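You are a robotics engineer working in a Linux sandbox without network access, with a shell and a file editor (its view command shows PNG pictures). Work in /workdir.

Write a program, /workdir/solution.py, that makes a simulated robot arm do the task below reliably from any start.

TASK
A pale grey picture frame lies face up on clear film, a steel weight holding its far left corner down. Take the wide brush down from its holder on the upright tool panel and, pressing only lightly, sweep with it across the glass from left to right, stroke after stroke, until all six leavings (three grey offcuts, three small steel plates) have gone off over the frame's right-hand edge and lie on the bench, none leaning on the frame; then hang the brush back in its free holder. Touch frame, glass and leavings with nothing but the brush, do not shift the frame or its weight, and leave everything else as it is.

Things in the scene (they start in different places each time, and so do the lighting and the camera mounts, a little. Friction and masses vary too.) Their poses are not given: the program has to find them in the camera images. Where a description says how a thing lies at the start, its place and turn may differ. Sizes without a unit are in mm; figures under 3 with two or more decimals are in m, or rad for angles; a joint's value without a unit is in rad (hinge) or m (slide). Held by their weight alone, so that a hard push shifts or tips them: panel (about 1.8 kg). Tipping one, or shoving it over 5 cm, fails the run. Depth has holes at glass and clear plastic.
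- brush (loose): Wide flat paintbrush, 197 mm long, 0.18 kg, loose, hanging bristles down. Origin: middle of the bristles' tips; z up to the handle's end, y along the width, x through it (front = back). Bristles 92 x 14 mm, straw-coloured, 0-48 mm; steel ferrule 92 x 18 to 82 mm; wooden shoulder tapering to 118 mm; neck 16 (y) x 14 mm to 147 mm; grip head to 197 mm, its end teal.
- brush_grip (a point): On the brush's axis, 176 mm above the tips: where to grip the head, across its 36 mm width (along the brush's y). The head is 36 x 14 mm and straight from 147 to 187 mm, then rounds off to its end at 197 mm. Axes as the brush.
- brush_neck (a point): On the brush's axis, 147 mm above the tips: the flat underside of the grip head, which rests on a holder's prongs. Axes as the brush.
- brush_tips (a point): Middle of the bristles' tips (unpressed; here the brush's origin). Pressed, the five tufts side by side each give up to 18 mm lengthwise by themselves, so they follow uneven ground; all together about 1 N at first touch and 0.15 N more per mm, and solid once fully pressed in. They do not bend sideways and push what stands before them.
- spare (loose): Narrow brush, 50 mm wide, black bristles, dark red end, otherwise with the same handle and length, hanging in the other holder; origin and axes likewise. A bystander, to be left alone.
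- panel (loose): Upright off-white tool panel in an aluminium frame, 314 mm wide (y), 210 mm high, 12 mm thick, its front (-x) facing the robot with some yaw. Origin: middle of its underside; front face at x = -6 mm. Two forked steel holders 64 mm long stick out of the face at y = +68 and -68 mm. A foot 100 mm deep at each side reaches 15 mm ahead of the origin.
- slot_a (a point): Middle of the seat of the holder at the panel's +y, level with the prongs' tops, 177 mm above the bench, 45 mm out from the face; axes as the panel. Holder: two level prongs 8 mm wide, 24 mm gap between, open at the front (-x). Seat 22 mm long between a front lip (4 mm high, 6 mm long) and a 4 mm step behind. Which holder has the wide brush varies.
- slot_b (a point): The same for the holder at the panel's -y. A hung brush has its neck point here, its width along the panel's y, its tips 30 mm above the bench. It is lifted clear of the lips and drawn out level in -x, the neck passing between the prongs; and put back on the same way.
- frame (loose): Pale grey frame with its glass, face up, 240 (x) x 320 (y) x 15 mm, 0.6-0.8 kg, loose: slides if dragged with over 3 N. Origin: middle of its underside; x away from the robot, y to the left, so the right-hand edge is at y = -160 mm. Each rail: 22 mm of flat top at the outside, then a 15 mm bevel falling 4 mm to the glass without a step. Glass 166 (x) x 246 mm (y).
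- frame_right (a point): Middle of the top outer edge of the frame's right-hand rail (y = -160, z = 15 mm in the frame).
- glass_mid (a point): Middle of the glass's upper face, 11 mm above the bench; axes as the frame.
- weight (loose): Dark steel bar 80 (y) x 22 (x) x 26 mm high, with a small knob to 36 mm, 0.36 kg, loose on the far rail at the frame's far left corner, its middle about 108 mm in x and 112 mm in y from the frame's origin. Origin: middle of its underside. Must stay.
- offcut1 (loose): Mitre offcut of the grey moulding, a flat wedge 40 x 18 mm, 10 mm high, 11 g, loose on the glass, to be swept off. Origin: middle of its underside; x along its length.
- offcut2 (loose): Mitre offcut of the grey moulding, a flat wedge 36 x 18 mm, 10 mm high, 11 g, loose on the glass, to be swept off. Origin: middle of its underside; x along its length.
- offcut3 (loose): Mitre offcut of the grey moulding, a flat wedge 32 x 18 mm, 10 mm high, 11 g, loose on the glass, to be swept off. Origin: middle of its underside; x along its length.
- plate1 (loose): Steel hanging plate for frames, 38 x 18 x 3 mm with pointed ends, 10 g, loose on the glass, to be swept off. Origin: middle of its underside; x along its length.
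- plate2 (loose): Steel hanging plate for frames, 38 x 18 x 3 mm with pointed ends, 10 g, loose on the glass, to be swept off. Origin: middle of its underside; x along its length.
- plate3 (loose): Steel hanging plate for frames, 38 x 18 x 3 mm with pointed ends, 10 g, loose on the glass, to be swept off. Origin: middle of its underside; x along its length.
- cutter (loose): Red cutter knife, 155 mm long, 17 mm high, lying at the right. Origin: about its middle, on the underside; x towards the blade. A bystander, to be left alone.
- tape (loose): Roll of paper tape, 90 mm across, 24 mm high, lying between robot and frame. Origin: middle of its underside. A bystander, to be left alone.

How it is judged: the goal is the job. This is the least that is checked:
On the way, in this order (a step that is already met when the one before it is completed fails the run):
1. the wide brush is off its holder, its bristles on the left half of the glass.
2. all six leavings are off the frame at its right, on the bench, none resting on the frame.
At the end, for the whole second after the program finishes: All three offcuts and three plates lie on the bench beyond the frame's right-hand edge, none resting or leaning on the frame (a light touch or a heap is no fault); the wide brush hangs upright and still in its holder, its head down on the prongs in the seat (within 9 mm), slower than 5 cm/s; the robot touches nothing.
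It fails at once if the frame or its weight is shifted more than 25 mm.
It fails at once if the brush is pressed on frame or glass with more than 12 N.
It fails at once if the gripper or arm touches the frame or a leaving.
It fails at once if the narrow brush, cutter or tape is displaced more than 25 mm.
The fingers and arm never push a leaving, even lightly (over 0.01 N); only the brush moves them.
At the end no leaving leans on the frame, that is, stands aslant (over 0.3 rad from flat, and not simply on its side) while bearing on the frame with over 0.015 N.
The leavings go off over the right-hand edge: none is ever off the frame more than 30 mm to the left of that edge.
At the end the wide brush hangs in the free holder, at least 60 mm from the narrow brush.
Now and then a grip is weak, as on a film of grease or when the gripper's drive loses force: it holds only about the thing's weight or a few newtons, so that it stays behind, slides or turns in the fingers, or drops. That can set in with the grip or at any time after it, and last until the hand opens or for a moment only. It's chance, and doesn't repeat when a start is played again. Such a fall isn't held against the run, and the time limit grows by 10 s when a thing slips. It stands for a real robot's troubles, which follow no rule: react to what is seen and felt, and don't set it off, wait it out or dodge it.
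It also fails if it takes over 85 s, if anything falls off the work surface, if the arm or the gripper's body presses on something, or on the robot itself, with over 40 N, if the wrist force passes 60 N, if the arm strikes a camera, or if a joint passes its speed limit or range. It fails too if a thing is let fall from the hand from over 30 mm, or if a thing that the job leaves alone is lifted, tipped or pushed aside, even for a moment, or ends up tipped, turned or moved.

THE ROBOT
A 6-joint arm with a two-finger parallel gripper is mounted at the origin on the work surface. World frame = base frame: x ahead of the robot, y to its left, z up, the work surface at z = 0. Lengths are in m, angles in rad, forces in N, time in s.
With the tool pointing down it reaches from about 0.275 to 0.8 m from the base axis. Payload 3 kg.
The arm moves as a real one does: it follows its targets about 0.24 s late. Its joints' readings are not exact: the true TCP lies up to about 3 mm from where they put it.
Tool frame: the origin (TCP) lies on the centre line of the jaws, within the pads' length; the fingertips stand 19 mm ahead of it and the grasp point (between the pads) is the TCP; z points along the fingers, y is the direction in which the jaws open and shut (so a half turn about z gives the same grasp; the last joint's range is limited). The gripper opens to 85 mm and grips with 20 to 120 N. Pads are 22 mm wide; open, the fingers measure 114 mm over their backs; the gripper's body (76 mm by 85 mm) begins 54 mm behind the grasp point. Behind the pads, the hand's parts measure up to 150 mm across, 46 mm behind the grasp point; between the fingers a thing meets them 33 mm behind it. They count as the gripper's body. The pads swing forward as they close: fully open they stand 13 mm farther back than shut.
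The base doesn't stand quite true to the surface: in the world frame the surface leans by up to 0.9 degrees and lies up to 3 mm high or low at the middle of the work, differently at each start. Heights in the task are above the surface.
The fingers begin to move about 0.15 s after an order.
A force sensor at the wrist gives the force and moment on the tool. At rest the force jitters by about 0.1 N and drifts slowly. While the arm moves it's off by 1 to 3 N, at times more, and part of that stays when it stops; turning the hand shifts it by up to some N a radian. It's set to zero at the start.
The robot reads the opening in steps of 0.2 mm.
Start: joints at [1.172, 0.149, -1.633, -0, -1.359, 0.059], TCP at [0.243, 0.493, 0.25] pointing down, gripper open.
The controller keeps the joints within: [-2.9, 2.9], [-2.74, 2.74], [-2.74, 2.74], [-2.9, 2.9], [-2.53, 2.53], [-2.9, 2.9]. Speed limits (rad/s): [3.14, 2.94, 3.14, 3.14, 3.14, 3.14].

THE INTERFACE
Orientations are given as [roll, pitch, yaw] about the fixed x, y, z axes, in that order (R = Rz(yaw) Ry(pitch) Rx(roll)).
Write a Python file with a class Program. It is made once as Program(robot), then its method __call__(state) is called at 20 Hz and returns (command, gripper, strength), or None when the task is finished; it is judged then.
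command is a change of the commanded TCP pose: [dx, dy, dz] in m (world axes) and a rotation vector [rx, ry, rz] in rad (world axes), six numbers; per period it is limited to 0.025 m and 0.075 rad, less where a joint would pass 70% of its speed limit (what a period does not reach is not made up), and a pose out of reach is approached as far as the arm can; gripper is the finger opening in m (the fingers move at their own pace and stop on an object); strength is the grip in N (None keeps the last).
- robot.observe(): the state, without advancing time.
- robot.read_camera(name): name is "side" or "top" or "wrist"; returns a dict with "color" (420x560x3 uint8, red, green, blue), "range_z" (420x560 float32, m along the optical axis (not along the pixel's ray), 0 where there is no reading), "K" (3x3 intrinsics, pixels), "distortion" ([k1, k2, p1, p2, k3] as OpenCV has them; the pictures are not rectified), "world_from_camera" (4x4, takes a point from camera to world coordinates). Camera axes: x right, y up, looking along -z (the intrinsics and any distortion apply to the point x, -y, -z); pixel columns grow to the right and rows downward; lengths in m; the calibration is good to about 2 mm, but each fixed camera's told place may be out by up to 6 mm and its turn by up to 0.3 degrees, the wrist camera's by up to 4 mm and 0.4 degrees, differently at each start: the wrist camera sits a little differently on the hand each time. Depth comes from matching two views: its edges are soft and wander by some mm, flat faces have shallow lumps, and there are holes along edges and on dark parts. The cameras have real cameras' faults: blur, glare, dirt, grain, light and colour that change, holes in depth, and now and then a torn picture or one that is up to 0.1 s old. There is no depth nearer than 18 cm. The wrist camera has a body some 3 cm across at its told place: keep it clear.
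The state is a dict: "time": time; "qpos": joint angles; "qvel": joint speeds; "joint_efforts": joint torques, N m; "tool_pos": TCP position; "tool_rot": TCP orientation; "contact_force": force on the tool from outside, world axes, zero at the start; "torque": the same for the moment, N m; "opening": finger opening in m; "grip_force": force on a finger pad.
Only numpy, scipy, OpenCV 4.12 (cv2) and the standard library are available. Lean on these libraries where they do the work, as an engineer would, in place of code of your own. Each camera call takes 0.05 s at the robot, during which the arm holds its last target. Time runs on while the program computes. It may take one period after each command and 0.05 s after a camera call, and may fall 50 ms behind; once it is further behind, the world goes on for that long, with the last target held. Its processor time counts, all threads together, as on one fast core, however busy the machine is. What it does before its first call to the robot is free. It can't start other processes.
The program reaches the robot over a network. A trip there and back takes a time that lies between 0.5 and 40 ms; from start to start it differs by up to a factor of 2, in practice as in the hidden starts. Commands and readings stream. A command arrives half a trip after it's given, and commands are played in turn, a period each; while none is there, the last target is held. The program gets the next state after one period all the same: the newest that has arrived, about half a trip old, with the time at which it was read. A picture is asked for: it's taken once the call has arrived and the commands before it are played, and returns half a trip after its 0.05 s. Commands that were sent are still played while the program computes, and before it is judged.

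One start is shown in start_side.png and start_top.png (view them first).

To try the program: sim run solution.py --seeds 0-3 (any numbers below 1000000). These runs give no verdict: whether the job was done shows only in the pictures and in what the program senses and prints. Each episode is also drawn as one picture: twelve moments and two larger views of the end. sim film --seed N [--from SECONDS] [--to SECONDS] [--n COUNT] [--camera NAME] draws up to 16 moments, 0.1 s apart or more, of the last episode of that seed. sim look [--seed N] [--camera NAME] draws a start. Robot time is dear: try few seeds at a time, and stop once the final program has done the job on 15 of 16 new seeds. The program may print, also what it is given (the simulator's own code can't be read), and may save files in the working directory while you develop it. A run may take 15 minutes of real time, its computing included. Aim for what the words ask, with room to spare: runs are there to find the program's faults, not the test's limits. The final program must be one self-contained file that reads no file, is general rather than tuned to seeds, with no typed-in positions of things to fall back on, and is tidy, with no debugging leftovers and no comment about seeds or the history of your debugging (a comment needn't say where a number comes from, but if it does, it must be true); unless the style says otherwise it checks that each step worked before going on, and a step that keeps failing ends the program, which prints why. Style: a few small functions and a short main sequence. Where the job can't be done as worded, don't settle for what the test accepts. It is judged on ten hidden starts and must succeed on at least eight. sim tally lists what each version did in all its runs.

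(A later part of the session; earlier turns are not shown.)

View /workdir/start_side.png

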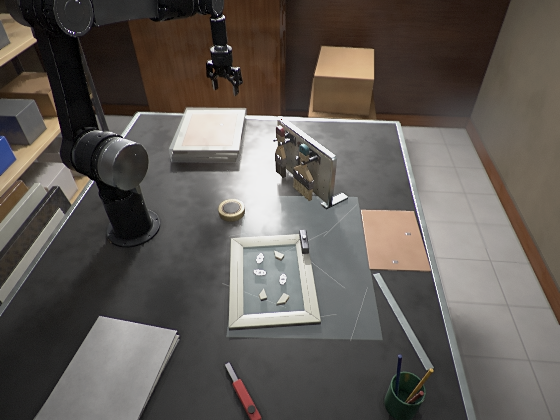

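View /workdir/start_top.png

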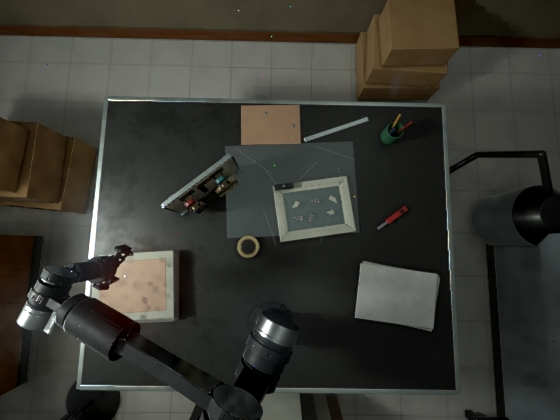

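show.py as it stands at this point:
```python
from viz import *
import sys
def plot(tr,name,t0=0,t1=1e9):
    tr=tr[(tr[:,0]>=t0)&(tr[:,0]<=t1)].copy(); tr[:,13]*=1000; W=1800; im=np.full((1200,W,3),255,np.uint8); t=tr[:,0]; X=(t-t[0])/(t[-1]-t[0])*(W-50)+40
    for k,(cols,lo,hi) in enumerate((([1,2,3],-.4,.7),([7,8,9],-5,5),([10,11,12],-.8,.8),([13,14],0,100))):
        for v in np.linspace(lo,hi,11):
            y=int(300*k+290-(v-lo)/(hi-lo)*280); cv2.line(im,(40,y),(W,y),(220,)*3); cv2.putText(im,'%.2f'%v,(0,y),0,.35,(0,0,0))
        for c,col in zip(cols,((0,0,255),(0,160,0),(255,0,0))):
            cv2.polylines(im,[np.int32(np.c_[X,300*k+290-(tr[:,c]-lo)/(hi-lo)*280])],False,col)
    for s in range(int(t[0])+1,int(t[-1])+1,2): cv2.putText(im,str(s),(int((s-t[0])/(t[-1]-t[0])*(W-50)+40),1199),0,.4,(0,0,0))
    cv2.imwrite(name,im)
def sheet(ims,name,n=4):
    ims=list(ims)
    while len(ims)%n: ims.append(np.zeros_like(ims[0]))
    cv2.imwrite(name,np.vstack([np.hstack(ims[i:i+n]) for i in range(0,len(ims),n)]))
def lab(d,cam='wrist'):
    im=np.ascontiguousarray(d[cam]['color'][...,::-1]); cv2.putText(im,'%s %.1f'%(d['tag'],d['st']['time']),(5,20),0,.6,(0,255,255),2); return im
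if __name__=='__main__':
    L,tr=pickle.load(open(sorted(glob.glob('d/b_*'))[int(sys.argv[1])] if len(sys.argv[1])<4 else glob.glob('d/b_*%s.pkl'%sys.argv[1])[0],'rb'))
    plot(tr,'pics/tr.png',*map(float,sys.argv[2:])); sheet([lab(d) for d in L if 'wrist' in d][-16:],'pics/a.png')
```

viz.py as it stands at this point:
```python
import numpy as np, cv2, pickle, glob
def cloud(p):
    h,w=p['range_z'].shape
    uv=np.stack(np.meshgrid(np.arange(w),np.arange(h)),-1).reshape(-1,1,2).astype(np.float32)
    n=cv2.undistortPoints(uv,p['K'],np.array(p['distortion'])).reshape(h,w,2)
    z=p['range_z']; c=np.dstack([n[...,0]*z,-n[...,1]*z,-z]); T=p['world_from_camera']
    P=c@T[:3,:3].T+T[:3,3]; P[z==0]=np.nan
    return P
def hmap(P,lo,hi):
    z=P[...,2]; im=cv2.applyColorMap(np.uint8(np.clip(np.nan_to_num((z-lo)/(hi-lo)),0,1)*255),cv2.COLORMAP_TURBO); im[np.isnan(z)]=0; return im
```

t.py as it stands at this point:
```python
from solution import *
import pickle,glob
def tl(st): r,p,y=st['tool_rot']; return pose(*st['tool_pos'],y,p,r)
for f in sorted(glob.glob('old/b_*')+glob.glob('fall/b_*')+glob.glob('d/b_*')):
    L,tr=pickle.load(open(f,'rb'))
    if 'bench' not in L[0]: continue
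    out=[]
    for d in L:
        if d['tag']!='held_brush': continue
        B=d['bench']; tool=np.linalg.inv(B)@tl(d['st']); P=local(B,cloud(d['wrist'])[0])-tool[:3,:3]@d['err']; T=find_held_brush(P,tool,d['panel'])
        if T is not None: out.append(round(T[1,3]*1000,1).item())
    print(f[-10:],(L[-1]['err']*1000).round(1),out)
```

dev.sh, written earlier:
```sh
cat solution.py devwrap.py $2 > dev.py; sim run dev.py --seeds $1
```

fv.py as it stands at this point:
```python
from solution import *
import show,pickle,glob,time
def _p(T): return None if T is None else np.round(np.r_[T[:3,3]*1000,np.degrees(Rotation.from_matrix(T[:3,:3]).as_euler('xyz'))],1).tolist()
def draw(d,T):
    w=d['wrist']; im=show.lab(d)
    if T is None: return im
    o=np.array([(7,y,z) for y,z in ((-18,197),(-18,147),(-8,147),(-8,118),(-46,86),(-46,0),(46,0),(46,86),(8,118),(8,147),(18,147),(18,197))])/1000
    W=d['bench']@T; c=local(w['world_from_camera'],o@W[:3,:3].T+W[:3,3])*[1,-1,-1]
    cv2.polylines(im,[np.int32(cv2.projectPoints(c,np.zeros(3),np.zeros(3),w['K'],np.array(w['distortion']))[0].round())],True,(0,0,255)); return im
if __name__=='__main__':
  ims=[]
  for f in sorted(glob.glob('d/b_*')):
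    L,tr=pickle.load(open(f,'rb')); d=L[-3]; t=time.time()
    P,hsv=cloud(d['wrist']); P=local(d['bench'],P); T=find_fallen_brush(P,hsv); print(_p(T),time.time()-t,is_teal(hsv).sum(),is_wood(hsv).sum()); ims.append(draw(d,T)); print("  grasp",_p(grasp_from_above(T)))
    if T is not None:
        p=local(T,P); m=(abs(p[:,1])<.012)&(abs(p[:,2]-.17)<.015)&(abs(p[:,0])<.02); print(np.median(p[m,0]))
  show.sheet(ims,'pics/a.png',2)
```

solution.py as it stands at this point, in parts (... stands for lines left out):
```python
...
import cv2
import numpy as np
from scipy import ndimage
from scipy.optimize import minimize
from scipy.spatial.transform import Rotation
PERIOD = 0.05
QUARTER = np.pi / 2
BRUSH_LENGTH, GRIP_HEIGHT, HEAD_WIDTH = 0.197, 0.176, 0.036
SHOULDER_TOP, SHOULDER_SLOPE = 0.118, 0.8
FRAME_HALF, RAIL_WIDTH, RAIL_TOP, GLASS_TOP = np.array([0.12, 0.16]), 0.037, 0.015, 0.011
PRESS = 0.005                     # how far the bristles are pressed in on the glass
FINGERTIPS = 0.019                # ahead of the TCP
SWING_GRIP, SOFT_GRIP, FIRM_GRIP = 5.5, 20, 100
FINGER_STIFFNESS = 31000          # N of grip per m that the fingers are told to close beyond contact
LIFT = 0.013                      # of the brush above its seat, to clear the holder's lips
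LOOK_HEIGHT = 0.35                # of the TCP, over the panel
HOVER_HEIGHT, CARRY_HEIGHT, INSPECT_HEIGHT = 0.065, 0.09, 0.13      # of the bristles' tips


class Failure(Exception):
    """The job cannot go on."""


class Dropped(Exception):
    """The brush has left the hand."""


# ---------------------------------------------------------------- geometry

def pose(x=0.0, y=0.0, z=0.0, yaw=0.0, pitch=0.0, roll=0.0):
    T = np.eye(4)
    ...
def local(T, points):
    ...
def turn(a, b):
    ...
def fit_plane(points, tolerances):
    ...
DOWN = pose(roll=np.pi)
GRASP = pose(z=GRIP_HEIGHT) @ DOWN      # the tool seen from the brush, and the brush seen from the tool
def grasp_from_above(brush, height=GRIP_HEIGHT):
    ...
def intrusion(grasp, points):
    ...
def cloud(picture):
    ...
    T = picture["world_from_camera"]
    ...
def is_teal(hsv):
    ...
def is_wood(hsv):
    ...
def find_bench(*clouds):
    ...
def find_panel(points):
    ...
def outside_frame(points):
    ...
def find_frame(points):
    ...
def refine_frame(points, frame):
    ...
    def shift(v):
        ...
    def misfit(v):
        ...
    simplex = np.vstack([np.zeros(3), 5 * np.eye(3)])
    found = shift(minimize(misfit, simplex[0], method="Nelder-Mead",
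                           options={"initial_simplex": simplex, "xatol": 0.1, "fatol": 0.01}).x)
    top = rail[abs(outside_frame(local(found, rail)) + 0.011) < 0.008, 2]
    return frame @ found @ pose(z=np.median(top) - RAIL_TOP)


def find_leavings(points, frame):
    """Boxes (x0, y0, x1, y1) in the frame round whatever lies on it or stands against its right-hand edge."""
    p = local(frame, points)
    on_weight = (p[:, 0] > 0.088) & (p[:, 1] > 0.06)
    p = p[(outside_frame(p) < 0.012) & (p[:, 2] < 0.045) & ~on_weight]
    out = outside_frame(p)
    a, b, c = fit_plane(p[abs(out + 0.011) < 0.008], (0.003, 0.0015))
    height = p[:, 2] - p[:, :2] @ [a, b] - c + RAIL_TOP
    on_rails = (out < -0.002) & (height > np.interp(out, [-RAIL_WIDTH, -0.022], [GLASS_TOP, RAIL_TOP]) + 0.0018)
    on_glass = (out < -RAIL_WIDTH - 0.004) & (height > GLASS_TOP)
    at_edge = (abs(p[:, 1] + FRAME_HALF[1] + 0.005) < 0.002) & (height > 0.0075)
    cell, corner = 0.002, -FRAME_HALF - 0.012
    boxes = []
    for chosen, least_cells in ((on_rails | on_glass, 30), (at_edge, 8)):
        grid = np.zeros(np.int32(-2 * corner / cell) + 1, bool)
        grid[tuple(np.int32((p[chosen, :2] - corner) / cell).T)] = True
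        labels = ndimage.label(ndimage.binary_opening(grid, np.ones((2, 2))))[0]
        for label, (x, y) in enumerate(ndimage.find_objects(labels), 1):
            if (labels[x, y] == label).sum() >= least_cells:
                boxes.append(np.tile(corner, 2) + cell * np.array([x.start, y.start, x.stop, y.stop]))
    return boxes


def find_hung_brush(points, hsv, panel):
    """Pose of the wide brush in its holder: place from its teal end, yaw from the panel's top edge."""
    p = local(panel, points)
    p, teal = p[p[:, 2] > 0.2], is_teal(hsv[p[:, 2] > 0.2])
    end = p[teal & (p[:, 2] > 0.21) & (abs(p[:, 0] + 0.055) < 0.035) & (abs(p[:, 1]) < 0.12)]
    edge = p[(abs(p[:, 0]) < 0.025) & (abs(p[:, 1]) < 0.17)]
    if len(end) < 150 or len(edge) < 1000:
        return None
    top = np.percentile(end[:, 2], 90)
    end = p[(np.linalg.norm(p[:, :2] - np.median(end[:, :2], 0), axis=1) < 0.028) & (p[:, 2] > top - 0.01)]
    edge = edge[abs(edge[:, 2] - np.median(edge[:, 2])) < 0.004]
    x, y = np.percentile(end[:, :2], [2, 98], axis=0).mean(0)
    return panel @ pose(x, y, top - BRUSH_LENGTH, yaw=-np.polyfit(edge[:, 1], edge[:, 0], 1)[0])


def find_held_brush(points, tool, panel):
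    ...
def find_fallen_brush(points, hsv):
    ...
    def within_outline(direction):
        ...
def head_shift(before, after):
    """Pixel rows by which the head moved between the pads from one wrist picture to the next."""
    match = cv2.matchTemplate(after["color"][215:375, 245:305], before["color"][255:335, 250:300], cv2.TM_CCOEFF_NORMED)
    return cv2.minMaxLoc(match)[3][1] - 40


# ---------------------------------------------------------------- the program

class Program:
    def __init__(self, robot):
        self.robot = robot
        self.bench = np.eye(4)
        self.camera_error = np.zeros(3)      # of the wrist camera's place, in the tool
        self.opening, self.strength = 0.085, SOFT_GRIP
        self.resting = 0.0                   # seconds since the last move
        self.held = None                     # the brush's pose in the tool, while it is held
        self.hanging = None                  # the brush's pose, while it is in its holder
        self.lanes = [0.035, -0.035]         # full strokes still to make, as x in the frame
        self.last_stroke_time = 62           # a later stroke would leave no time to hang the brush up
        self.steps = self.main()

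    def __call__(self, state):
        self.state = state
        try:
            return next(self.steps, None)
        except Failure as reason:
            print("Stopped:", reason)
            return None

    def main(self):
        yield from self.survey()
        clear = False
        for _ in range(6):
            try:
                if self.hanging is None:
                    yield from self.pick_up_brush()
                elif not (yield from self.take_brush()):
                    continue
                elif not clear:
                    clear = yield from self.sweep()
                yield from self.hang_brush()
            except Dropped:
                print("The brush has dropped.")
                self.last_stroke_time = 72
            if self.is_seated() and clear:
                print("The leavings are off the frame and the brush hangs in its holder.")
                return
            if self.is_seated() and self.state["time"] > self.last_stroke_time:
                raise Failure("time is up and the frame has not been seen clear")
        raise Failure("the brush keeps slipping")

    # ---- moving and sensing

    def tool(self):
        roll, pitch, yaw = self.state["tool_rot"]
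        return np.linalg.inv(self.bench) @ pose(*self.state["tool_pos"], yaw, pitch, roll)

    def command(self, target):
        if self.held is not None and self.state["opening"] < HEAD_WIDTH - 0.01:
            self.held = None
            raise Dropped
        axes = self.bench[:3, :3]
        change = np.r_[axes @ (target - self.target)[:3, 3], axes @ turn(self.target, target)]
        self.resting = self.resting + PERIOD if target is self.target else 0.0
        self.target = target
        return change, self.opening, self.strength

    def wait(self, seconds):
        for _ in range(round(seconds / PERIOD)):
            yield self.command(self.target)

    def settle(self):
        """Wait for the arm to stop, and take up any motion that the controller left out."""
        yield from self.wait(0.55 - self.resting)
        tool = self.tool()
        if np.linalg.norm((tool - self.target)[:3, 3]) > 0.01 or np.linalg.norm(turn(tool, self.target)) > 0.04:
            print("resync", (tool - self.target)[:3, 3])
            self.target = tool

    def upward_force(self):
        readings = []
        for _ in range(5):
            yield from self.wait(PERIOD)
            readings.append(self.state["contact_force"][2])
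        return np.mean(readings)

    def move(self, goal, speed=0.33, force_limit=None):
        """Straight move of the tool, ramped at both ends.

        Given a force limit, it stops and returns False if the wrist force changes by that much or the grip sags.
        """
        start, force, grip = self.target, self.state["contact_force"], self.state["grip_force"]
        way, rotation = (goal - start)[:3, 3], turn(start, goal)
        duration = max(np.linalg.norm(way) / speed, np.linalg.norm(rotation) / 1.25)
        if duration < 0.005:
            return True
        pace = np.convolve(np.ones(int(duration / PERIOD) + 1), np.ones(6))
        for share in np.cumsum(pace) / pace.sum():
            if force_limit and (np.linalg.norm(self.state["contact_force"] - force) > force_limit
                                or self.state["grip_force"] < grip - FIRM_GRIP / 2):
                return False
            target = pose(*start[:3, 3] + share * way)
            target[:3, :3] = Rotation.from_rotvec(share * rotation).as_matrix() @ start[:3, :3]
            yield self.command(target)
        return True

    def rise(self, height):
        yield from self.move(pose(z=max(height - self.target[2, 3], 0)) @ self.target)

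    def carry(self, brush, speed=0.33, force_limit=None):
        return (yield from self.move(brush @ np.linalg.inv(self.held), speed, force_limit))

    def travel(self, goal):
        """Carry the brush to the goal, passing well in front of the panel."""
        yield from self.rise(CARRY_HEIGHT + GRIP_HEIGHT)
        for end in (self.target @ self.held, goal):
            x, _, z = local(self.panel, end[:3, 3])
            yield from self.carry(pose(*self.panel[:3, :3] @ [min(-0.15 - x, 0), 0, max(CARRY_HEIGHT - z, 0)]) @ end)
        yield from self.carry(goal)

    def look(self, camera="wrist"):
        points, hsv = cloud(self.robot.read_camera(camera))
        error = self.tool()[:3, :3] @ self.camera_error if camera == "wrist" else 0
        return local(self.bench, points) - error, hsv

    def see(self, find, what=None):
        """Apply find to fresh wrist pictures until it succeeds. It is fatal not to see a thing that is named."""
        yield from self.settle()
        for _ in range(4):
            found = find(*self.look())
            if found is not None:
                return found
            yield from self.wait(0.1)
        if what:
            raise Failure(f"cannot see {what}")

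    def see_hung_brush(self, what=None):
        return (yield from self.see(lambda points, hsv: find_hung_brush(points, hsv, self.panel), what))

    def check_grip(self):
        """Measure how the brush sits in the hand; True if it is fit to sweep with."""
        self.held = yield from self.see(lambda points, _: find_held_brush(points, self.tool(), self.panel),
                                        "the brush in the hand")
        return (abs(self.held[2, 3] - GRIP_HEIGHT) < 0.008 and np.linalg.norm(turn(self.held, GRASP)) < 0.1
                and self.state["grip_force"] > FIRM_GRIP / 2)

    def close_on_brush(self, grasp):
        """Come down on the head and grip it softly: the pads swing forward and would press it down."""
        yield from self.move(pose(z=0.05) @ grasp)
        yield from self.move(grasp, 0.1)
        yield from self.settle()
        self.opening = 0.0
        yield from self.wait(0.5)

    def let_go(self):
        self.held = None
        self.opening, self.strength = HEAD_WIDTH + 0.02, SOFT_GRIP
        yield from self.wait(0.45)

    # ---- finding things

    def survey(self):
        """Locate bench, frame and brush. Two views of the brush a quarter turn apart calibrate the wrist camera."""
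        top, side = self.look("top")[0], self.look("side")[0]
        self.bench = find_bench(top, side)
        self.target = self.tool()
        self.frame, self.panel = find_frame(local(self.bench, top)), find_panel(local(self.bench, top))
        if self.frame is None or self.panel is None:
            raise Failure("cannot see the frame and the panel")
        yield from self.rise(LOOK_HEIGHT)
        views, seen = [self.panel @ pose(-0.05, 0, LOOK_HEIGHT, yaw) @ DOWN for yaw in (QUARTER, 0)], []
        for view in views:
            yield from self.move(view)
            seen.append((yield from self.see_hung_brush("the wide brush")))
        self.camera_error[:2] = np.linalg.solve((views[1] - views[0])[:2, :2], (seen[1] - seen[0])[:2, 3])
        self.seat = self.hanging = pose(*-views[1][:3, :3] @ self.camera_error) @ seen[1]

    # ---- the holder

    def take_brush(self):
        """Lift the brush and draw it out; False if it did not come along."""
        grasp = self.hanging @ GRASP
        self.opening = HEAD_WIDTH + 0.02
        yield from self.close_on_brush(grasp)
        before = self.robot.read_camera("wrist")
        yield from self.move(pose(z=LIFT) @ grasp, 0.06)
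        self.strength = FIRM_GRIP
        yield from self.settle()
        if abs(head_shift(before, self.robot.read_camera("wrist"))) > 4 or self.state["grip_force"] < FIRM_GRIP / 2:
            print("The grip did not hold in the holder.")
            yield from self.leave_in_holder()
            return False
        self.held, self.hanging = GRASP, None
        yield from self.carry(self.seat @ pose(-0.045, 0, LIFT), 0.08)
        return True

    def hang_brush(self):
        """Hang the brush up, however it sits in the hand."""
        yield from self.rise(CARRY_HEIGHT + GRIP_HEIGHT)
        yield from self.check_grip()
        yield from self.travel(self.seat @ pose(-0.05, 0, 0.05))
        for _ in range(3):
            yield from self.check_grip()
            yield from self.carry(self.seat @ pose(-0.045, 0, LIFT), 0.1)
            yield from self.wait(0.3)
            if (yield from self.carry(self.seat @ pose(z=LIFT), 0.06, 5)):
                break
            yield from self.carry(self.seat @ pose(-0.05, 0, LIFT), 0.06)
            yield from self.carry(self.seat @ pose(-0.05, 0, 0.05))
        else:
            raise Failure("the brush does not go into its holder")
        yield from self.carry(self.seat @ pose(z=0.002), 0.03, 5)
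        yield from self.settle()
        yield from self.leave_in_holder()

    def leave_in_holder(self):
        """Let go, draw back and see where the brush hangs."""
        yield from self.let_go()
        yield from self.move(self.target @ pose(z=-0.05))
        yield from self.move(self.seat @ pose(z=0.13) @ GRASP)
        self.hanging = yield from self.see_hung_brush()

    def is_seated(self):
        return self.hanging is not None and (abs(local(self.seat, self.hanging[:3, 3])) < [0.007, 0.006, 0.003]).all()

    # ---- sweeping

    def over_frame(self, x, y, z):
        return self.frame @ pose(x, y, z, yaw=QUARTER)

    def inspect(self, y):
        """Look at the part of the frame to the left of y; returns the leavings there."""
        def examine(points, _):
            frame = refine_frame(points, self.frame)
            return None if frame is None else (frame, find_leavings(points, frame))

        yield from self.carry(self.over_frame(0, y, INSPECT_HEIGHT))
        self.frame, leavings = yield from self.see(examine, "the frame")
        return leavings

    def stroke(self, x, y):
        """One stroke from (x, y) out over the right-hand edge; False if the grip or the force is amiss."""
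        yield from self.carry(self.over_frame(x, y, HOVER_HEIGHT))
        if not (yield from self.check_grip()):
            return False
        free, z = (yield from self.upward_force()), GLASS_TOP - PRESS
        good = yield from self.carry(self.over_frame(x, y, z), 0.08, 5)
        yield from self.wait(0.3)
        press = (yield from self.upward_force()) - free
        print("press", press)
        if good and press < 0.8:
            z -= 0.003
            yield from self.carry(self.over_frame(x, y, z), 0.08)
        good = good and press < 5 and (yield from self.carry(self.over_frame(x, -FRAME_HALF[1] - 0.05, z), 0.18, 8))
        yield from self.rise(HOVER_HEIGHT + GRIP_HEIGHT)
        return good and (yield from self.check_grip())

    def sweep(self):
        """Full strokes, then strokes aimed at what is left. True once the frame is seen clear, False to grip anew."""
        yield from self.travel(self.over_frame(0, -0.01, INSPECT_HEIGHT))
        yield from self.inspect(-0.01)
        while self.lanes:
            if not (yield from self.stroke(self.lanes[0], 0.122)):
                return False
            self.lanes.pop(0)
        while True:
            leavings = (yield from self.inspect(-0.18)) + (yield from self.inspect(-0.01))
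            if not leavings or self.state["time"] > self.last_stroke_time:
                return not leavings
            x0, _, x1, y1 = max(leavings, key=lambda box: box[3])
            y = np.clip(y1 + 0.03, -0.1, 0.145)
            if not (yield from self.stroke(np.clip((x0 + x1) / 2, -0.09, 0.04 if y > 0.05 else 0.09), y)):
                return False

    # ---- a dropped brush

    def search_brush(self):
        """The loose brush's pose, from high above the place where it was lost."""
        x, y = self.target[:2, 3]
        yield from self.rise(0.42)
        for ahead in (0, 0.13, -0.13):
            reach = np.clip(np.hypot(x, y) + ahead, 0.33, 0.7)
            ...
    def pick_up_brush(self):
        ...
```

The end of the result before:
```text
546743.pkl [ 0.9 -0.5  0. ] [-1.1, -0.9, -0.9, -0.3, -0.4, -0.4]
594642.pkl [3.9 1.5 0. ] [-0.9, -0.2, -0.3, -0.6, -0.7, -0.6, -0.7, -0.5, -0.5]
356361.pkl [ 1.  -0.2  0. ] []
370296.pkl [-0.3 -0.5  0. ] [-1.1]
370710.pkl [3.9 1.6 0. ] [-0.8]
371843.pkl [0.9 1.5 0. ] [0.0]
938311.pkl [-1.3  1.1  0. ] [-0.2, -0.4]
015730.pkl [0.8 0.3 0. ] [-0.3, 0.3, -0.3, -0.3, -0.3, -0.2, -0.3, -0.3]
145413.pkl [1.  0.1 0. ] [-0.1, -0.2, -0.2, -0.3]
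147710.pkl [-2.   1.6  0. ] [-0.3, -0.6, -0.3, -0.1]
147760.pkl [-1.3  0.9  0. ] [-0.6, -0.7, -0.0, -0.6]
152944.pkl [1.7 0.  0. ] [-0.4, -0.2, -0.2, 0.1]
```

```bash
cd /workdir; python3 - <<'E'
s=open('solution.py').read()
a=s.index("        views, seen = [self.panel"); b=s.index("    # ---- the holder")
s=s[:a]+'''        first_view = self.panel @ pose(-0.05, 0, LOOK_HEIGHT, QUARTER) @ DOWN
        yield from self.move(first_view)
        first = yield from self.see_hung_brush("the wide brush")
        view = first @ pose(z=LOOK_HEIGHT - first[2, 3]) @ DOWN
        yield from self.move(view)
        second = yield from self.see_hung_brush("the wide brush")
        self.camera_error[:2] = np.linalg.solve((view - first_view)[:2, :2], (second - first)[:2, 3])
        self.seat = self.hanging = pose(*-view[:3, :3] @ self.camera_error) @ second

'''+s[b:]
open('solution.py','w').write(s)
E
cat > h2.py <<'E'

_P2=Program
class Program(_P2):
    """test only: the two full strokes are slow and stop short, leaving pieces on the rail and at the edge"""
    def carry(s,brush,speed=0.33,force_limit=None):
        if force_limit==8 and s.lanes:
            p=local(s.frame,brush[:3,3])
            if len(s.lanes)==2:
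                yield from _P2.carry(s,s.over_frame(p[0],-0.08,p[2]),0.18)
                return (yield from _P2.carry(s,s.over_frame(p[0],-0.149,p[2]),0.04))
            return (yield from _P2.carry(s,s.over_frame(p[0],-0.122,p[2]),0.15))
        return (yield from _P2.carry(s,brush,speed,force_limit))
E
mv d/b_* old/; bash dev.sh 9-11 h2.py | grep -v held_brush
cat > insp.py <<'E'
from solution import *
import show,pickle,glob,sys
ims=[]
for f in sorted(glob.glob('d/b_*')):
    L,tr=pickle.load(open(f,'rb')); n=0
    for d in [d for d in L if d['tag']=='leavings'][1:]:
        w=d['wrist']; B=d['bench']; P=local(B,cloud(w)[0]); F=refine_frame(P,d['frame'])
        if local(F,local(B,d['st']['tool_pos']))[1]>-.1: continue
        im=show.lab(d); W=B@F
        for x0,y0,x1,y1 in find_leavings(P,F):
            o=np.array([(x0,y0,.015),(x1,y0,.015),(x1,y1,.015),(x0,y1,.015)]); c=local(w['world_from_camera'],o@W[:3,:3].T+W[:3,3])*[1,-1,-1]
            cv2.polylines(im,[np.int32(cv2.projectPoints(c,np.zeros(3),np.zeros(3),w['K'],np.array(w['distortion']))[0].round())],True,(0,0,255))
        import viz
        Q=(viz.cloud(w)-W[:3,3])@W[:3,:3]
        im=cv2.resize(np.vstack([im[40:200,150:410],viz.hmap(Q,0,.026)[40:200,150:410]]),None,fx=2,fy=2); cv2.putText(im,'%s %.1f'%(f[-10:-4],d['st']['time']),(5,20),0,.6,(0,255,255),2); ims.append(im)
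show.sheet(ims,'pics/a.png',4)
E
python3 insp.py
```

View /workdir/pics/a.png

```text
seed 9: ran (46.18 s, 0.08 s of it while the program computed)
  peaks (forces smoothed over 0.04 s; joint_speed as a share of its limit): {'wrist_N': 3.25, 'joint_speed': 0.52}
  printed:
    2.9 find_hung_brush [513.7, 268.8, 32.2, 0.0, 0.0, 25.5]
    5.1 find_hung_brush [513.9, 266.8, 31.2, 0.0, 0.0, 25.2]
    12.5 refine_frame [470.4, -174.8, 1.7, 0.0, 0.0, 6.9]
    12.5 find_leavings [[-44, -24, -16, 10], [-38, 46, -10, 78], [8, -2, 36, 38], [28, 74, 58, 96]]
    press 1.8684670241629942
    press 1.7758612088977845
    27.8 refine_frame [469.9, -173.7, 2.0, 0.0, 0.0, 6.5]
    27.8 find_leavings [[-42, -158, -4, -144], [-40, -130, -2, -110], [-30, -168, -22, -162]]
    29.3 refine_frame [470.8, -174.6, 1.5, 0.0, 0.0, 6.7]
    29.3 find_leavings []
    press 1.5320408920807278
    35.5 refine_frame [470.3, -173.2, 1.9, 0.0, 0.0, 6.4]
    35.5 find_leavings []
    36.9 refine_frame [470.6, -174.5, 1.5, 0.0, 0.0, 7.0]
    36.9 find_leavings []
    44.8 find_hung_brush [513.5, 269.9, 31.4, 0.0, 0.0, 25.2]
    The leavings are off the frame and the brush hangs in its holder.
    /workdir/d/b_1799214833017.pkl
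seed 10: ran (76.32 s, 0.11 s of it while the program computed)
  peaks (forces smoothed over 0.04 s; joint_speed as a share of its limit): {'wrist_N': 3.88, 'joint_speed': 0.54}
  printed:
    2.4 find_hung_brush [508.2, 339.7, 24.3, 0.0, 0.0, 29.5]
    4.6 find_hung_brush [507.2, 342.8, 24.6, 0.0, 0.0, 29.7]
    12.2 refine_frame [583.9, -78.9, -4.4, 0.0, 0.0, -7.7]
    12.2 find_leavings [[-58, 2, -22, 22], [-56, 60, -22, 90], [12, 70, 50, 92], [20, 0, 40, 38]]
    press 1.7907872843722519
    press 1.987921968650657
    27.6 refine_frame [584.1, -79.8, -3.9, 0.0, 0.0, -8.0]
    27.6 find_leavings [[-60, -158, -14, -122], [-40, -168, -12, -162]]
    29.0 refine_frame [583.5, -81.6, -4.5, 0.0, 0.0, -7.4]
    29.0 find_leavings []
    press 1.704049837526873
    35.2 refine_frame [583.6, -80.2, -3.9, 0.0, 0.0, -7.9]
    35.2 find_leavings [[-40, -168, -12, -162]]
    36.6 refine_frame [583.1, -81.6, -4.4, 0.0, 0.0, -7.4]
    36.6 find_leavings []
    press 1.6128908849873373
    42.8 refine_frame [583.3, -79.9, -4.0, 0.0, 0.0, -7.8]
    42.8 find_leavings [[-40, -168, -10, -162]]
    44.2 refine_frame [583.5, -81.7, -4.4, 0.0, 0.0, -7.5]
    44.2 find_leavings []
    press 1.6109360350042243
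    50.3 refine_frame [583.8, -80.0, -3.9, 0.0, 0.0, -7.7]
    50.3 find_leavings [[-42, -168, -12, -162]]
    51.8 refine_frame [583.8, -81.6, -4.5, 0.0, 0.0, -7.5]
    51.8 find_leavings []
    press 1.6870848899390813
    58.0 refine_frame [583.8, -80.0, -3.9, 0.0, 0.0, -7.9]
    58.0 find_leavings [[-40, -168, -12, -162]]
    59.4 refine_frame [583.6, -81.6, -4.5, 0.0, 0.0, -7.5]
    59.4 find_leavings []
    press 1.7831587221622294
    65.6 refine_frame [583.6, -79.9, -3.9, 0.0, 0.0, -7.9]
    65.6 find_leavings [[-42, -168, -12, -162]]
    67.0 refine_frame [583.8, -81.4, -4.5, 0.0, 0.0, -7.3]
    67.0 find_leavings []
    74.9 find_hung_brush [509.4, 344.2, 24.8, 0.0, 0.0, 29.8]
    Stopped: time is up and the frame has not been seen clear
    /workdir/d/b_1799214869338.pkl
seed 11: ran (45.84 s, 0.12 s of it while the program computed)
  peaks (forces smoothed over 0.04 s; joint_speed as a share of its limit): {'wrist_N': 4.03, 'joint_speed': 0.58}
  printed:
    2.5 find_hung_brush [387.0, 292.3, 28.8, 0.0, 0.0, 38.5]
    4.7 find_hung_brush [382.9, 290.9, 28.1, 0.0, 0.0, 38.3]
    12.3 refine_frame [465.6, -165.1, -0.6, 0.0, 0.0, -10.5]
    12.3 find_leavings [[-50, 60, -10, 82], [-38, -20, -6, 10], [18, 74, 58, 96], [24, -14, 54, 14], [62, -66, 86, -36]]
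    press 1.8489669350370457
    press 1.518303753805157
    27.6 refine_frame [466.5, -163.8, -0.6, 0.0, 0.0, -10.9]
    27.6 find_leavings [[-48, -158, -4, -128], [-24, -166, -12, -162]]
    29.0 refine_frame [466.2, -165.0, -0.8, 0.0, 0.0, -10.6]
    29.0 find_leavings []
    press 1.4963610125188853
    35.1 refine_frame [466.6, -163.5, -1.0, 0.0, 0.0, -10.5]
    35.1 find_leavings []
    36.5 refine_frame [465.8, -165.8, -0.8, 0.0, 0.0, -10.5]
    36.5 find_leavings []
    44.5 find_hung_brush [384.4, 294.8, 28.1, 0.0, 0.0, 38.4]
    The leavings are off the frame and the brush hangs in its holder.
    /workdir/d/b_1799214832976.pkl
seed 9 drawn, picture: /workdir/pics/film_23_9.png
seed 10 drawn, picture: /workdir/pics/film_23_10.png
seed 11 drawn, picture: /workdir/pics/film_23_11.png
3 run
```

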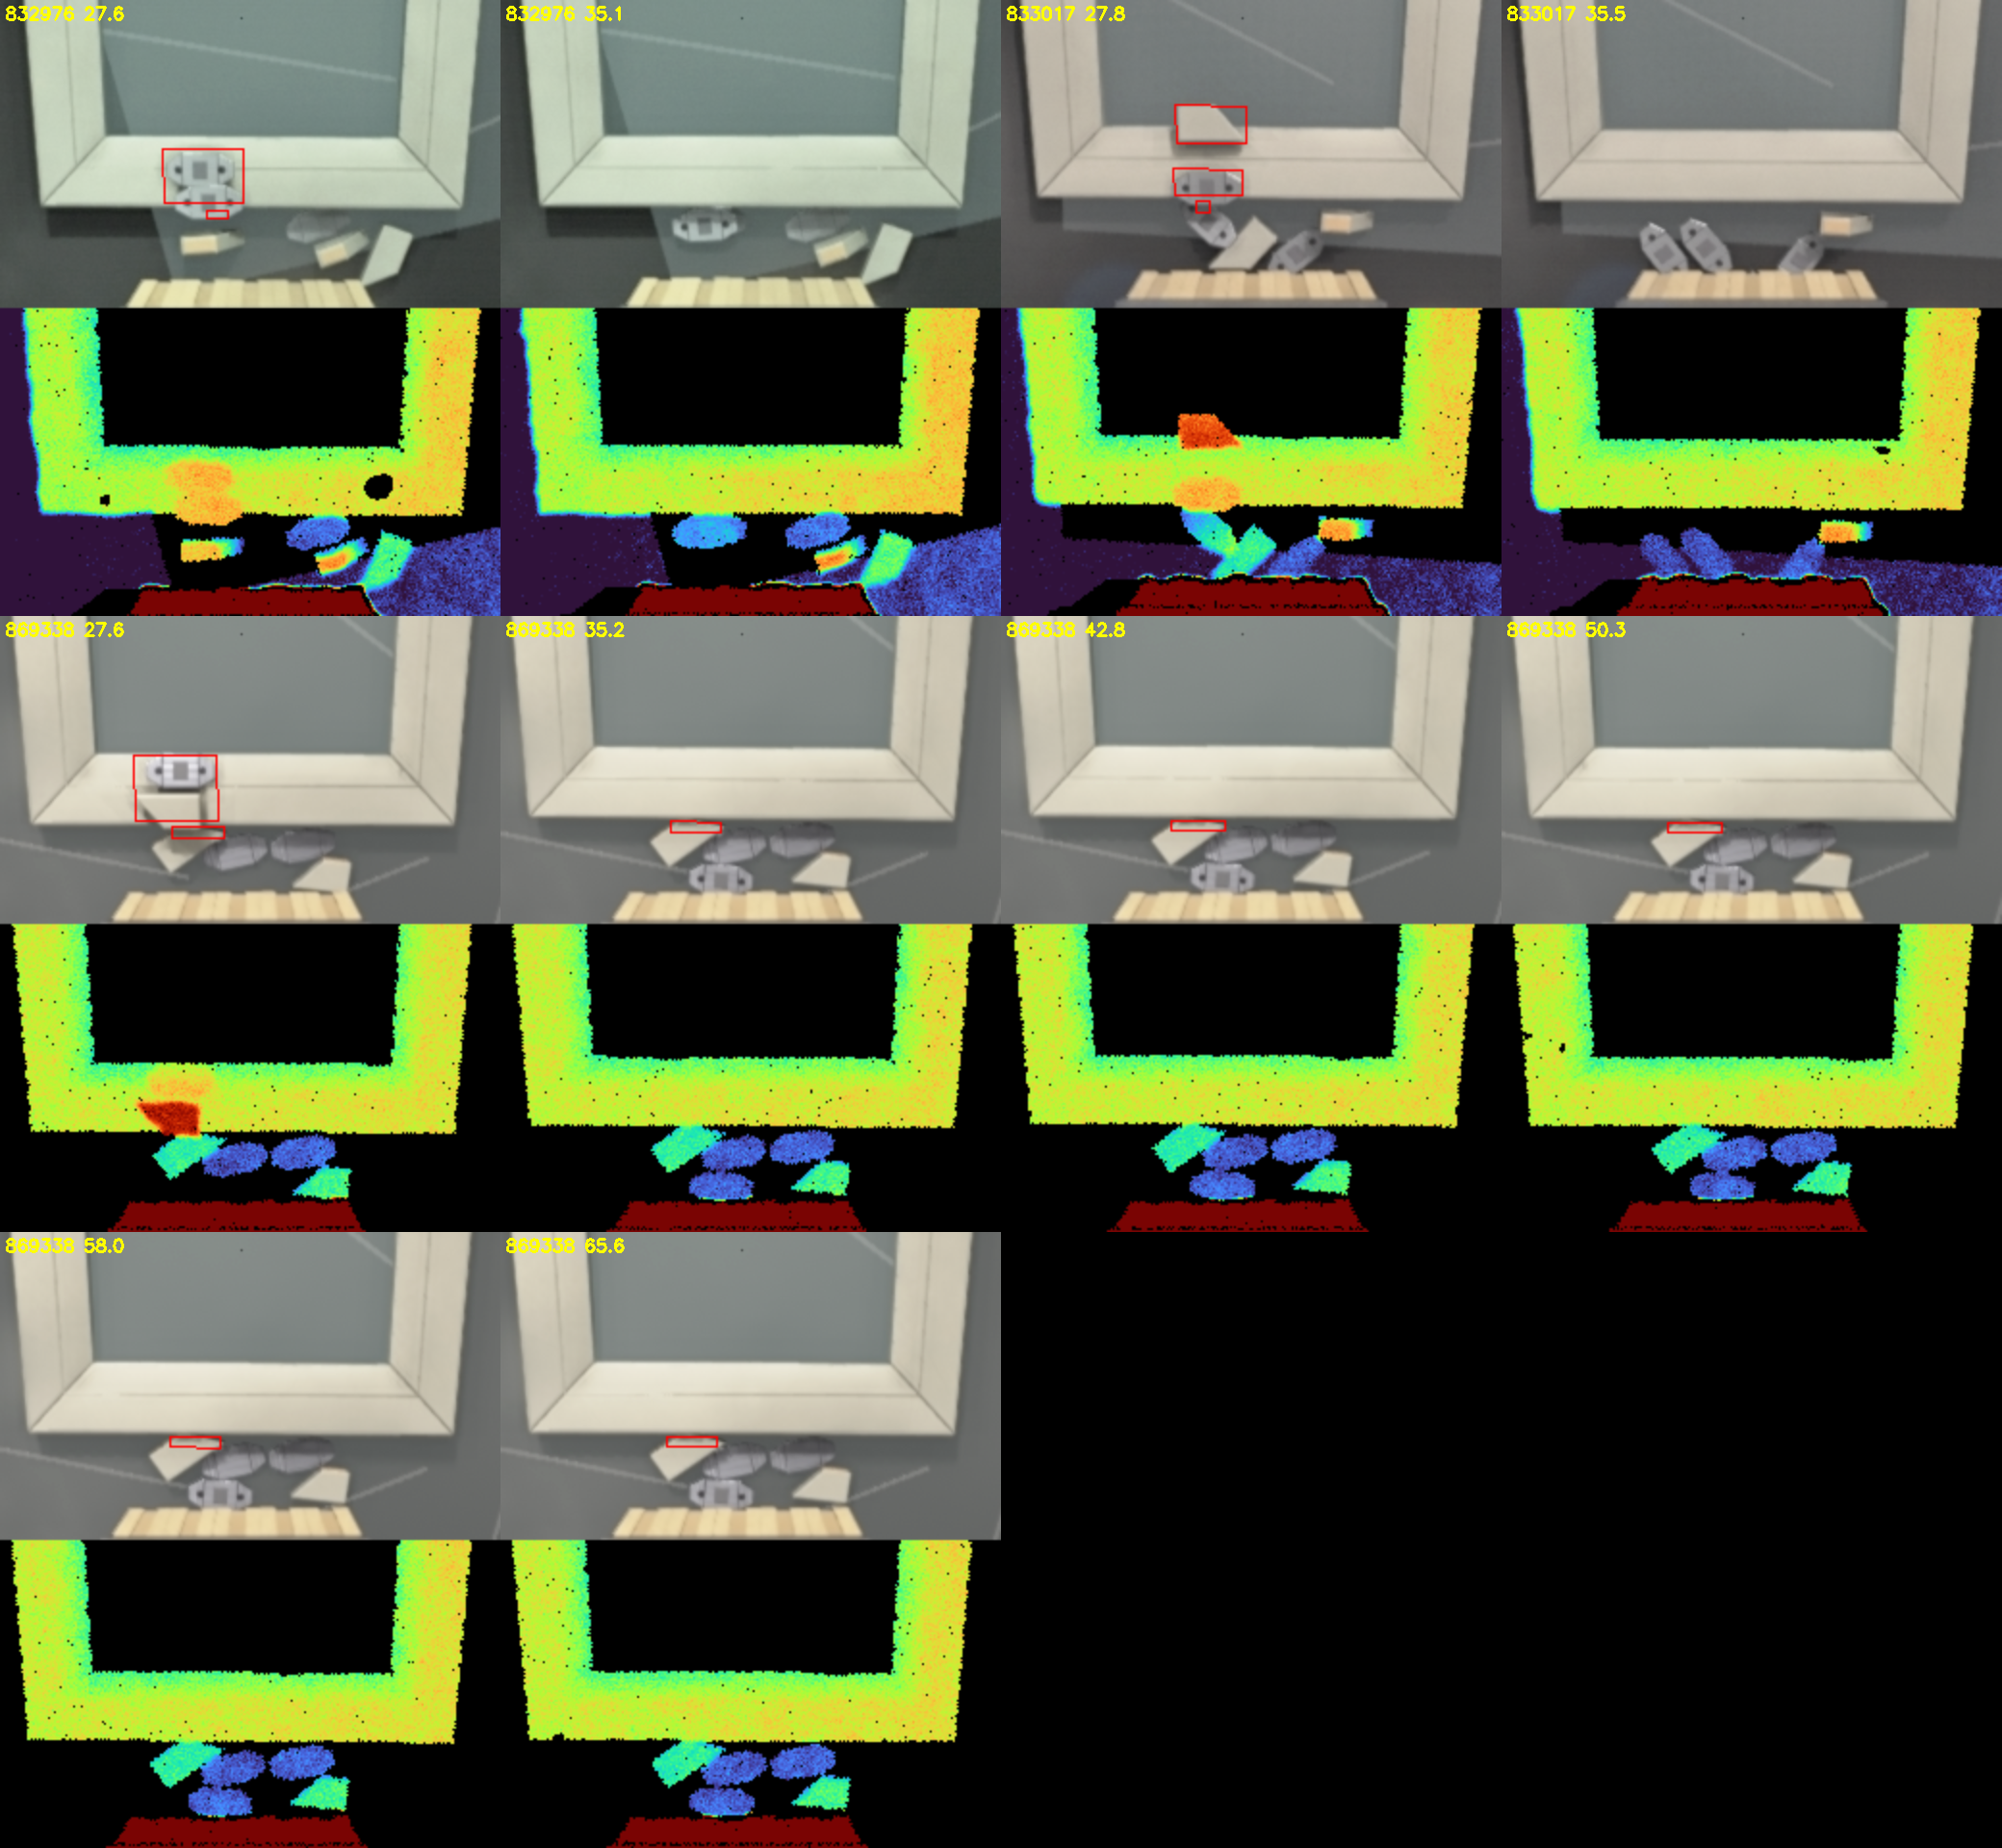

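```bash
cd /workdir; python3 - <<'E'
s=open('solution.py').read()
a=s.index("def find_leavings"); b=s.index("def find_hung_brush")
s=s[:a]+'''def find_leavings(points, frame, least_y):
    """Boxes (x0, y0, x1, y1) in the frame round whatever lies on it or stands high against its right-hand edge."""
    p = local(frame, points)
    on_weight = (p[:, 0] > 0.088) & (p[:, 1] > 0.06)
    p = p[(outside_frame(p) < 0.012) & (p[:, 1] > least_y) & (p[:, 2] < 0.045) & ~on_weight]
    out = outside_frame(p)
    a, b, c = fit_plane(p[abs(out + 0.011) < 0.008], (0.003, 0.0015))
    height = p[:, 2] - p[:, :2] @ [a, b] - c + RAIL_TOP
    on_rails = (out < -0.002) & (height > np.interp(out, [-RAIL_WIDTH, -0.022], [GLASS_TOP, RAIL_TOP]) + 0.0018)
    on_glass = (out < -RAIL_WIDTH - 0.004) & (height > GLASS_TOP)
    leaning = (abs(p[:, 1] + FRAME_HALF[1] + 0.0045) < 0.002) & (height > 0.012)
    cell, corner = 0.002, -FRAME_HALF - 0.012
    boxes = []
    for chosen, least_cells in ((on_rails | on_glass, 30), (leaning, 6)):
        grid = np.zeros(np.int32(-2 * corner / cell) + 1, bool)
        grid[tuple(np.int32((p[chosen, :2] - corner) / cell).T)] = True
        labels = ndimage.label(ndimage.binary_opening(grid, np.ones((2, 2))))[0]
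        for label, (x, y) in enumerate(ndimage.find_objects(labels), 1):
            if (labels[x, y] == label).sum() >= least_cells:
                boxes.append(np.tile(corner, 2) + cell * np.array([x.start, y.start, x.stop, y.stop]))
    return boxes


'''+s[b:]
s=s.replace("find_leavings(points, frame))","find_leavings(points, frame, y - 0.02))")
s=s.replace('''        clear = False
        for _ in range(6):''','''        for _ in range(6):''').replace('''                elif not clear:
                    clear = yield from self.sweep()''','''                elif self.remaining is None:
                    yield from self.sweep()''')
a=s.index("            if self.is_seated() and clear"); b=s.index("    # ---- moving and")
s=s[:a]+'''            if self.is_seated() and (self.remaining is not None or self.state["time"] > self.last_stroke_time):
                break
        if not self.is_seated():
            raise Failure("the brush keeps slipping")
        if self.remaining != 0:
            raise Failure("the frame has not been seen clear")
        print("The leavings are off the frame and the brush hangs in its holder.")

'''+s[b:]
s=s.replace("        self.last_stroke_time = 62 ","        self.remaining = None                # leavings seen on or against the frame, once the sweeping is over\n        self.last_stroke_time = 62 ")
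a=s.index("    def sweep("); b=s.index("    # ---- a dropped")
s=s[:a]+'''    def sweep(self):
        """Full strokes, then strokes aimed at what is left. Breaks off when the brush has to be gripped anew."""
        yield from self.travel(self.over_frame(0, LEFT_VIEW, INSPECT_HEIGHT))
        yield from self.inspect(LEFT_VIEW)
        while self.lanes:
            if not (yield from self.stroke(self.lanes[0], 0.122)):
                return
            self.lanes.pop(0)
        for strokes_left in range(4, -1, -1):
            leavings = (yield from self.inspect(RIGHT_VIEW)) + (yield from self.inspect(LEFT_VIEW))
            if not leavings or not strokes_left or self.state["time"] > self.last_stroke_time:
                self.remaining = len(leavings)
                return
            x0, _, x1, y1 = max(leavings, key=lambda box: box[3])
            y = np.clip(y1 + 0.03, -0.1, 0.145)
            beside_weight = y > 0.05
            if not (yield from self.stroke(np.clip((x0 + x1) / 2, -0.09, 0.04 if beside_weight else 0.09), y)):
                return

'''+s[b:]
s=s.replace("\n\n\nclass Failure","\nLEFT_VIEW, RIGHT_VIEW = -0.01, -0.177      # the brush's y in the frame for a view of either half\n\n\nclass Failure",1)
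open('solution.py','w').write(s)
E
sed -i 's/find_leavings(P,F)/find_leavings(P,F,-.2)/' insp.py
cat > t.py <<'E'
from solution import *
import pickle,glob
for f in sorted(glob.glob('old/b_*')+glob.glob('d/b_*')):
    L,tr=pickle.load(open(f,'rb'))
    if 'bench' not in L[0]: continue
    out=[]
    for d in [d for d in L if d['tag']=='leavings']:
        B=d['bench']; P=local(B,cloud(d['wrist'])[0]); F=refine_frame(P,d['frame'])
        if F is None: continue
        y=local(F,local(B,d['st']['tool_pos']))[1]
        p=local(F,P); e=p[(abs(p[:,0])<.11)&(p[:,2]>.012)&(p[:,2]<.02)&(p[:,1]>-.17)&(p[:,1]<-.15)]
        edge=np.median([e[abs(e[:,0]-x)<.003,1].min(initial=0) for x in np.arange(-.1,.1,.005)]) if y<-.15 else 0
        out.append((len(find_leavings(P,F,y-.02)),round(float(edge)*1000,1)))
    print(f[-10:],out)
E
python3 t.py; mv d/b_* old/; (echo "TIMES=[9.3,10.6,11.8,16.9,25.5,32.0]"; cat drop.py) > h.py; bash dev.sh 12-15 h.py | grep -v "refine\|press"
```

```text
832976.pkl [(4, 0.0), (2, -159.4), (0, 0.0), (0, -159.6), (0, 0.0)]
833017.pkl [(4, 0.0), (2, -159.3), (0, 0.0), (0, -159.6), (0, 0.0)]
869338.pkl [(4, 0.0), (1, -159.7), (0, 0.0), (0, -159.7), (0, 0.0), (0, -159.5), (0, 0.0), (0, -159.6), (0, 0.0), (0, -159.6), (0, 0.0), (0, -159.5), (0, 0.0)]
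938311.pkl []
015730.pkl [(0, 0.0), (0, -159.7), (2, 0.0), (0, -159.6), (2, 0.0), (0, -159.8), (2, 0.0), (0, -159.7), (2, 0.0)]
145413.pkl [(3, 0.0), (0, -159.7), (0, 0.0)]
147710.pkl [(3, 0.0), (0, -159.8), (0, 0.0)]
147760.pkl [(2, 0.0), (0, -159.9), (0, 0.0)]
152944.pkl [(3, 0.0), (0, -159.5), (0, 0.0)]
546743.pkl [(4, 0.0), (0, -159.5), (0, 0.0)]
594642.pkl [(4, 0.0), (3, 0.0), (0, -159.6), (0, 0.0)]
seed 12: ran (89.75 s, 0.11 s of it while the program computed)
  peaks (forces smoothed over 0.04 s; joint_speed as a share of its limit): {'wrist_N': 6.11, 'joint_speed': 0.53}
  printed:
    2.4 find_hung_brush [450.4, 479.3, 34.9, 0.0, 0.0, 25.3]
    4.5 find_hung_brush [453.0, 479.3, 34.0, 0.0, 0.0, 25.1]
    test drop at 11.8
    12.4 find_leavings [[-58, 50, -36, 84], [-42, -14, 62, 28], [-2, 52, 20, 88]]
    The brush has dropped.
    15.7 find_fallen_brush [481.9, -126.8, 25.7, -89.2, -87.8, -141.8]
    17.4 find_fallen_brush [483.4, -129.2, 25.3, -67.3, -89.0, -164.3]
    intrusion 0
    The brush has dropped.
    27.0 find_fallen_brush [502.1, -141.1, 24.7, -55.3, -87.3, -173.5]
    28.7 find_fallen_brush [500.2, -149.8, 24.0, -61.0, -85.8, -165.9]
    intrusion 0
    36.5 find_held_brush [3.9, 0.8, 195.7, 180.0, -0.7, 0.0]
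    40.0 find_held_brush [3.6, 0.8, 195.7, 180.0, -0.9, 0.0]
    45.2 find_hung_brush [452.5, 479.7, 34.1, 0.0, 0.0, 25.2]
    The grip did not hold in the holder.
    50.8 find_hung_brush [452.3, 480.2, 34.1, 0.0, 0.0, 25.1]
    The grip did not hold in the holder.
    56.4 find_hung_brush [451.9, 481.4, 34.2, 0.0, 0.0, 25.1]
    64.2 find_leavings [[-60, 54, -36, 88], [-42, -8, -20, 30], [-2, 56, 20, 92], [8, -6, 32, 32]]
    65.5 find_held_brush [-0.8, -0.3, 176.4, 180.0, 0.2, 0.0]
    70.5 find_held_brush [-0.2, -0.1, 176.4, 180.0, 0.5, 0.0]
    72.4 find_held_brush [-0.1, -0.3, 176.4, 180.0, 0.5, 0.0]
    77.4 find_held_brush [-0.3, -0.2, 176.4, 180.0, 0.3, 0.0]
    78.6 find_leavings []
    80.0 find_leavings []
    80.0 find_held_brush [-1.2, -0.8, 176.4, 180.0, 0.0, 0.0]
    83.1 find_held_brush [-0.6, -0.0, 176.5, 180.0, 0.2, 0.0]
    88.4 find_hung_brush [452.5, 479.5, 34.1, 0.0, 0.0, 25.1]
    The leavings are off the frame and the brush hangs in its holder.
    /workdir/d/b_1799215047079.pkl
seed 13: ran (63.27 s, 0.12 s of it while the program computed)
  peaks (forces smoothed over 0.04 s; joint_speed as a share of its limit): {'wrist_N': 4.41, 'joint_speed': 0.47}
  printed:
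    2.9 find_hung_brush [518.4, 303.1, 29.2, 0.0, 0.0, 39.3]
    5.0 find_hung_brush [519.2, 299.8, 28.8, 0.0, 0.0, 39.4]
    test drop at 9.3
    The brush has dropped.
    12.1 find_fallen_brush [488.1, 277.6, -4.5, 0.0, 0.0, -142.4]
    13.3 find_fallen_brush [484.9, 275.2, -4.2, 0.0, 0.0, -141.1]
    intrusion 0
    19.1 find_held_brush [0.1, 0.3, 179.3, 180.0, 0.7, 0.0]
    20.8 find_held_brush [0.1, 0.2, 179.4, 180.0, 0.5, 0.0]
    26.0 find_hung_brush [517.6, 303.1, 28.7, 0.0, 0.0, 39.3]
    The grip did not hold in the holder.
    31.5 find_hung_brush [517.6, 304.7, 28.8, 0.0, 0.0, 39.3]
    38.6 find_leavings [[-48, -2, -12, 24], [-30, 68, 8, 96], [14, 34, 46, 54], [16, -22, 54, 0]]
    39.9 find_held_brush [-1.2, 0.4, 176.5, 180.0, 0.3, 0.0]
    44.9 find_held_brush [0.6, 0.3, 176.4, 180.0, 0.9, 0.0]
    46.8 find_held_brush [0.7, 0.4, 176.5, 180.0, 1.0, 0.0]
    51.8 find_held_brush [1.9, 0.3, 176.4, 180.0, 1.4, 0.0]
    52.9 find_leavings []
    54.3 find_leavings []
    54.3 find_held_brush [2.3, 0.2, 176.4, 180.0, 1.5, 0.0]
    56.7 find_held_brush [2.4, 0.3, 176.5, 180.0, 1.6, 0.0]
    61.9 find_hung_brush [517.7, 303.6, 28.8, 0.0, 0.0, 39.2]
    The leavings are off the frame and the brush hangs in its holder.
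    /workdir/d/b_1799215014176.pkl
seed 14: ran (40.69 s, 0.11 s of it while the program computed)
  peaks (forces smoothed over 0.04 s; joint_speed as a share of its limit): {'wrist_N': 8.07, 'joint_speed': 0.49}
  printed:
    2.9 find_hung_brush [646.8, 226.4, 34.0, 0.0, 0.0, 37.3]
    5.0 find_hung_brush [646.8, 223.3, 34.5, 0.0, 0.0, 37.1]
    test drop at 32.0
    12.2 find_leavings [[-54, 0, -18, 28], [-30, 58, -8, 98], [12, -22, 34, 4], [42, 20, 88, 46]]
    13.5 find_held_brush [-0.1, -1.1, 176.7, 180.0, 0.8, 0.0]
    18.5 find_held_brush [0.7, -1.3, 176.4, 180.0, 1.1, 0.0]
    20.4 find_held_brush [0.9, -1.3, 176.4, 180.0, 1.3, 0.0]
    25.4 find_held_brush [0.3, -1.4, 176.4, 180.0, 0.8, 0.0]
    26.6 find_leavings []
    28.1 find_leavings []
    28.1 find_held_brush [0.4, -1.6, 176.4, 180.0, 1.1, 0.0]
    30.5 find_held_brush [1.2, -1.2, 176.5, 180.0, 1.3, 0.0]
    34.1 find_held_brush [17.3, -1.9, 184.0, 180.0, 11.7, 0.0]
    39.3 find_hung_brush [648.9, 227.5, 34.7, 0.0, 0.0, 37.0]
    The leavings are off the frame and the brush hangs in its holder.
    /workdir/d/b_1799214980322.pkl
seed 15: ran (68.08 s, 0.11 s of it while the program computed)
  peaks (forces smoothed over 0.04 s; joint_speed as a share of its limit): {'wrist_N': 5.68, 'joint_speed': 0.56}
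  printed:
    2.7 find_hung_brush [488.4, 168.3, 35.1, 0.0, 0.0, 23.7]
    4.8 find_hung_brush [492.9, 170.6, 34.7, 0.0, 0.0, 23.6]
    test drop at 10.6
    The brush has dropped.
    14.5 find_fallen_brush None
    14.7 find_fallen_brush None
    14.8 find_fallen_brush None
    15.0 find_fallen_brush None
    16.4 find_fallen_brush None
    16.6 find_fallen_brush None
    16.8 find_fallen_brush None
    16.9 find_fallen_brush None
    18.7 find_fallen_brush [404.7, 30.3, 15.3, 98.9, -89.6, -99.3]
    20.4 find_fallen_brush [403.1, 18.4, 10.9, 72.1, -87.5, -76.5]
    intrusion 0
    28.3 find_held_brush [-5.7, 0.1, 198.5, 180.0, 1.0, 0.0]
    30.4 find_held_brush [-5.0, 0.1, 198.5, 180.0, 1.2, 0.0]
    35.6 find_hung_brush [492.4, 169.6, 34.6, 0.0, 0.0, 23.6]
    42.9 find_leavings [[-52, 82, -12, 102], [-50, -8, -24, 30], [6, -8, 30, 26], [32, 50, 56, 88]]
    44.2 find_held_brush [-1.6, -1.0, 176.7, 180.0, 0.3, 0.0]
    49.2 find_held_brush [-0.4, -0.9, 176.7, 180.0, 0.6, 0.0]
    51.2 find_held_brush [0.4, -1.0, 176.8, 180.0, 0.9, 0.0]
    56.1 find_held_brush [1.4, -1.1, 176.8, 180.0, 1.1, 0.0]
    57.3 find_leavings []
    58.8 find_leavings []
    58.8 find_held_brush [1.6, -0.9, 176.8, 180.0, 1.1, 0.0]
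    61.5 find_held_brush [1.1, -1.0, 176.8, 180.0, 0.9, 0.0]
    66.7 find_hung_brush [492.4, 168.5, 34.8, 0.0, 0.0, 23.5]
    The leavings are off the frame and the brush hangs in its holder.
    /workdir/d/b_1799215012470.pkl
seed 12 drawn, picture: /workdir/pics/film_27_12.png
seed 13 drawn, picture: /workdir/pics/film_27_13.png
seed 14 drawn, picture: /workdir/pics/film_27_14.png
seed 15 drawn, picture: /workdir/pics/film_27_15.png
4 run
```

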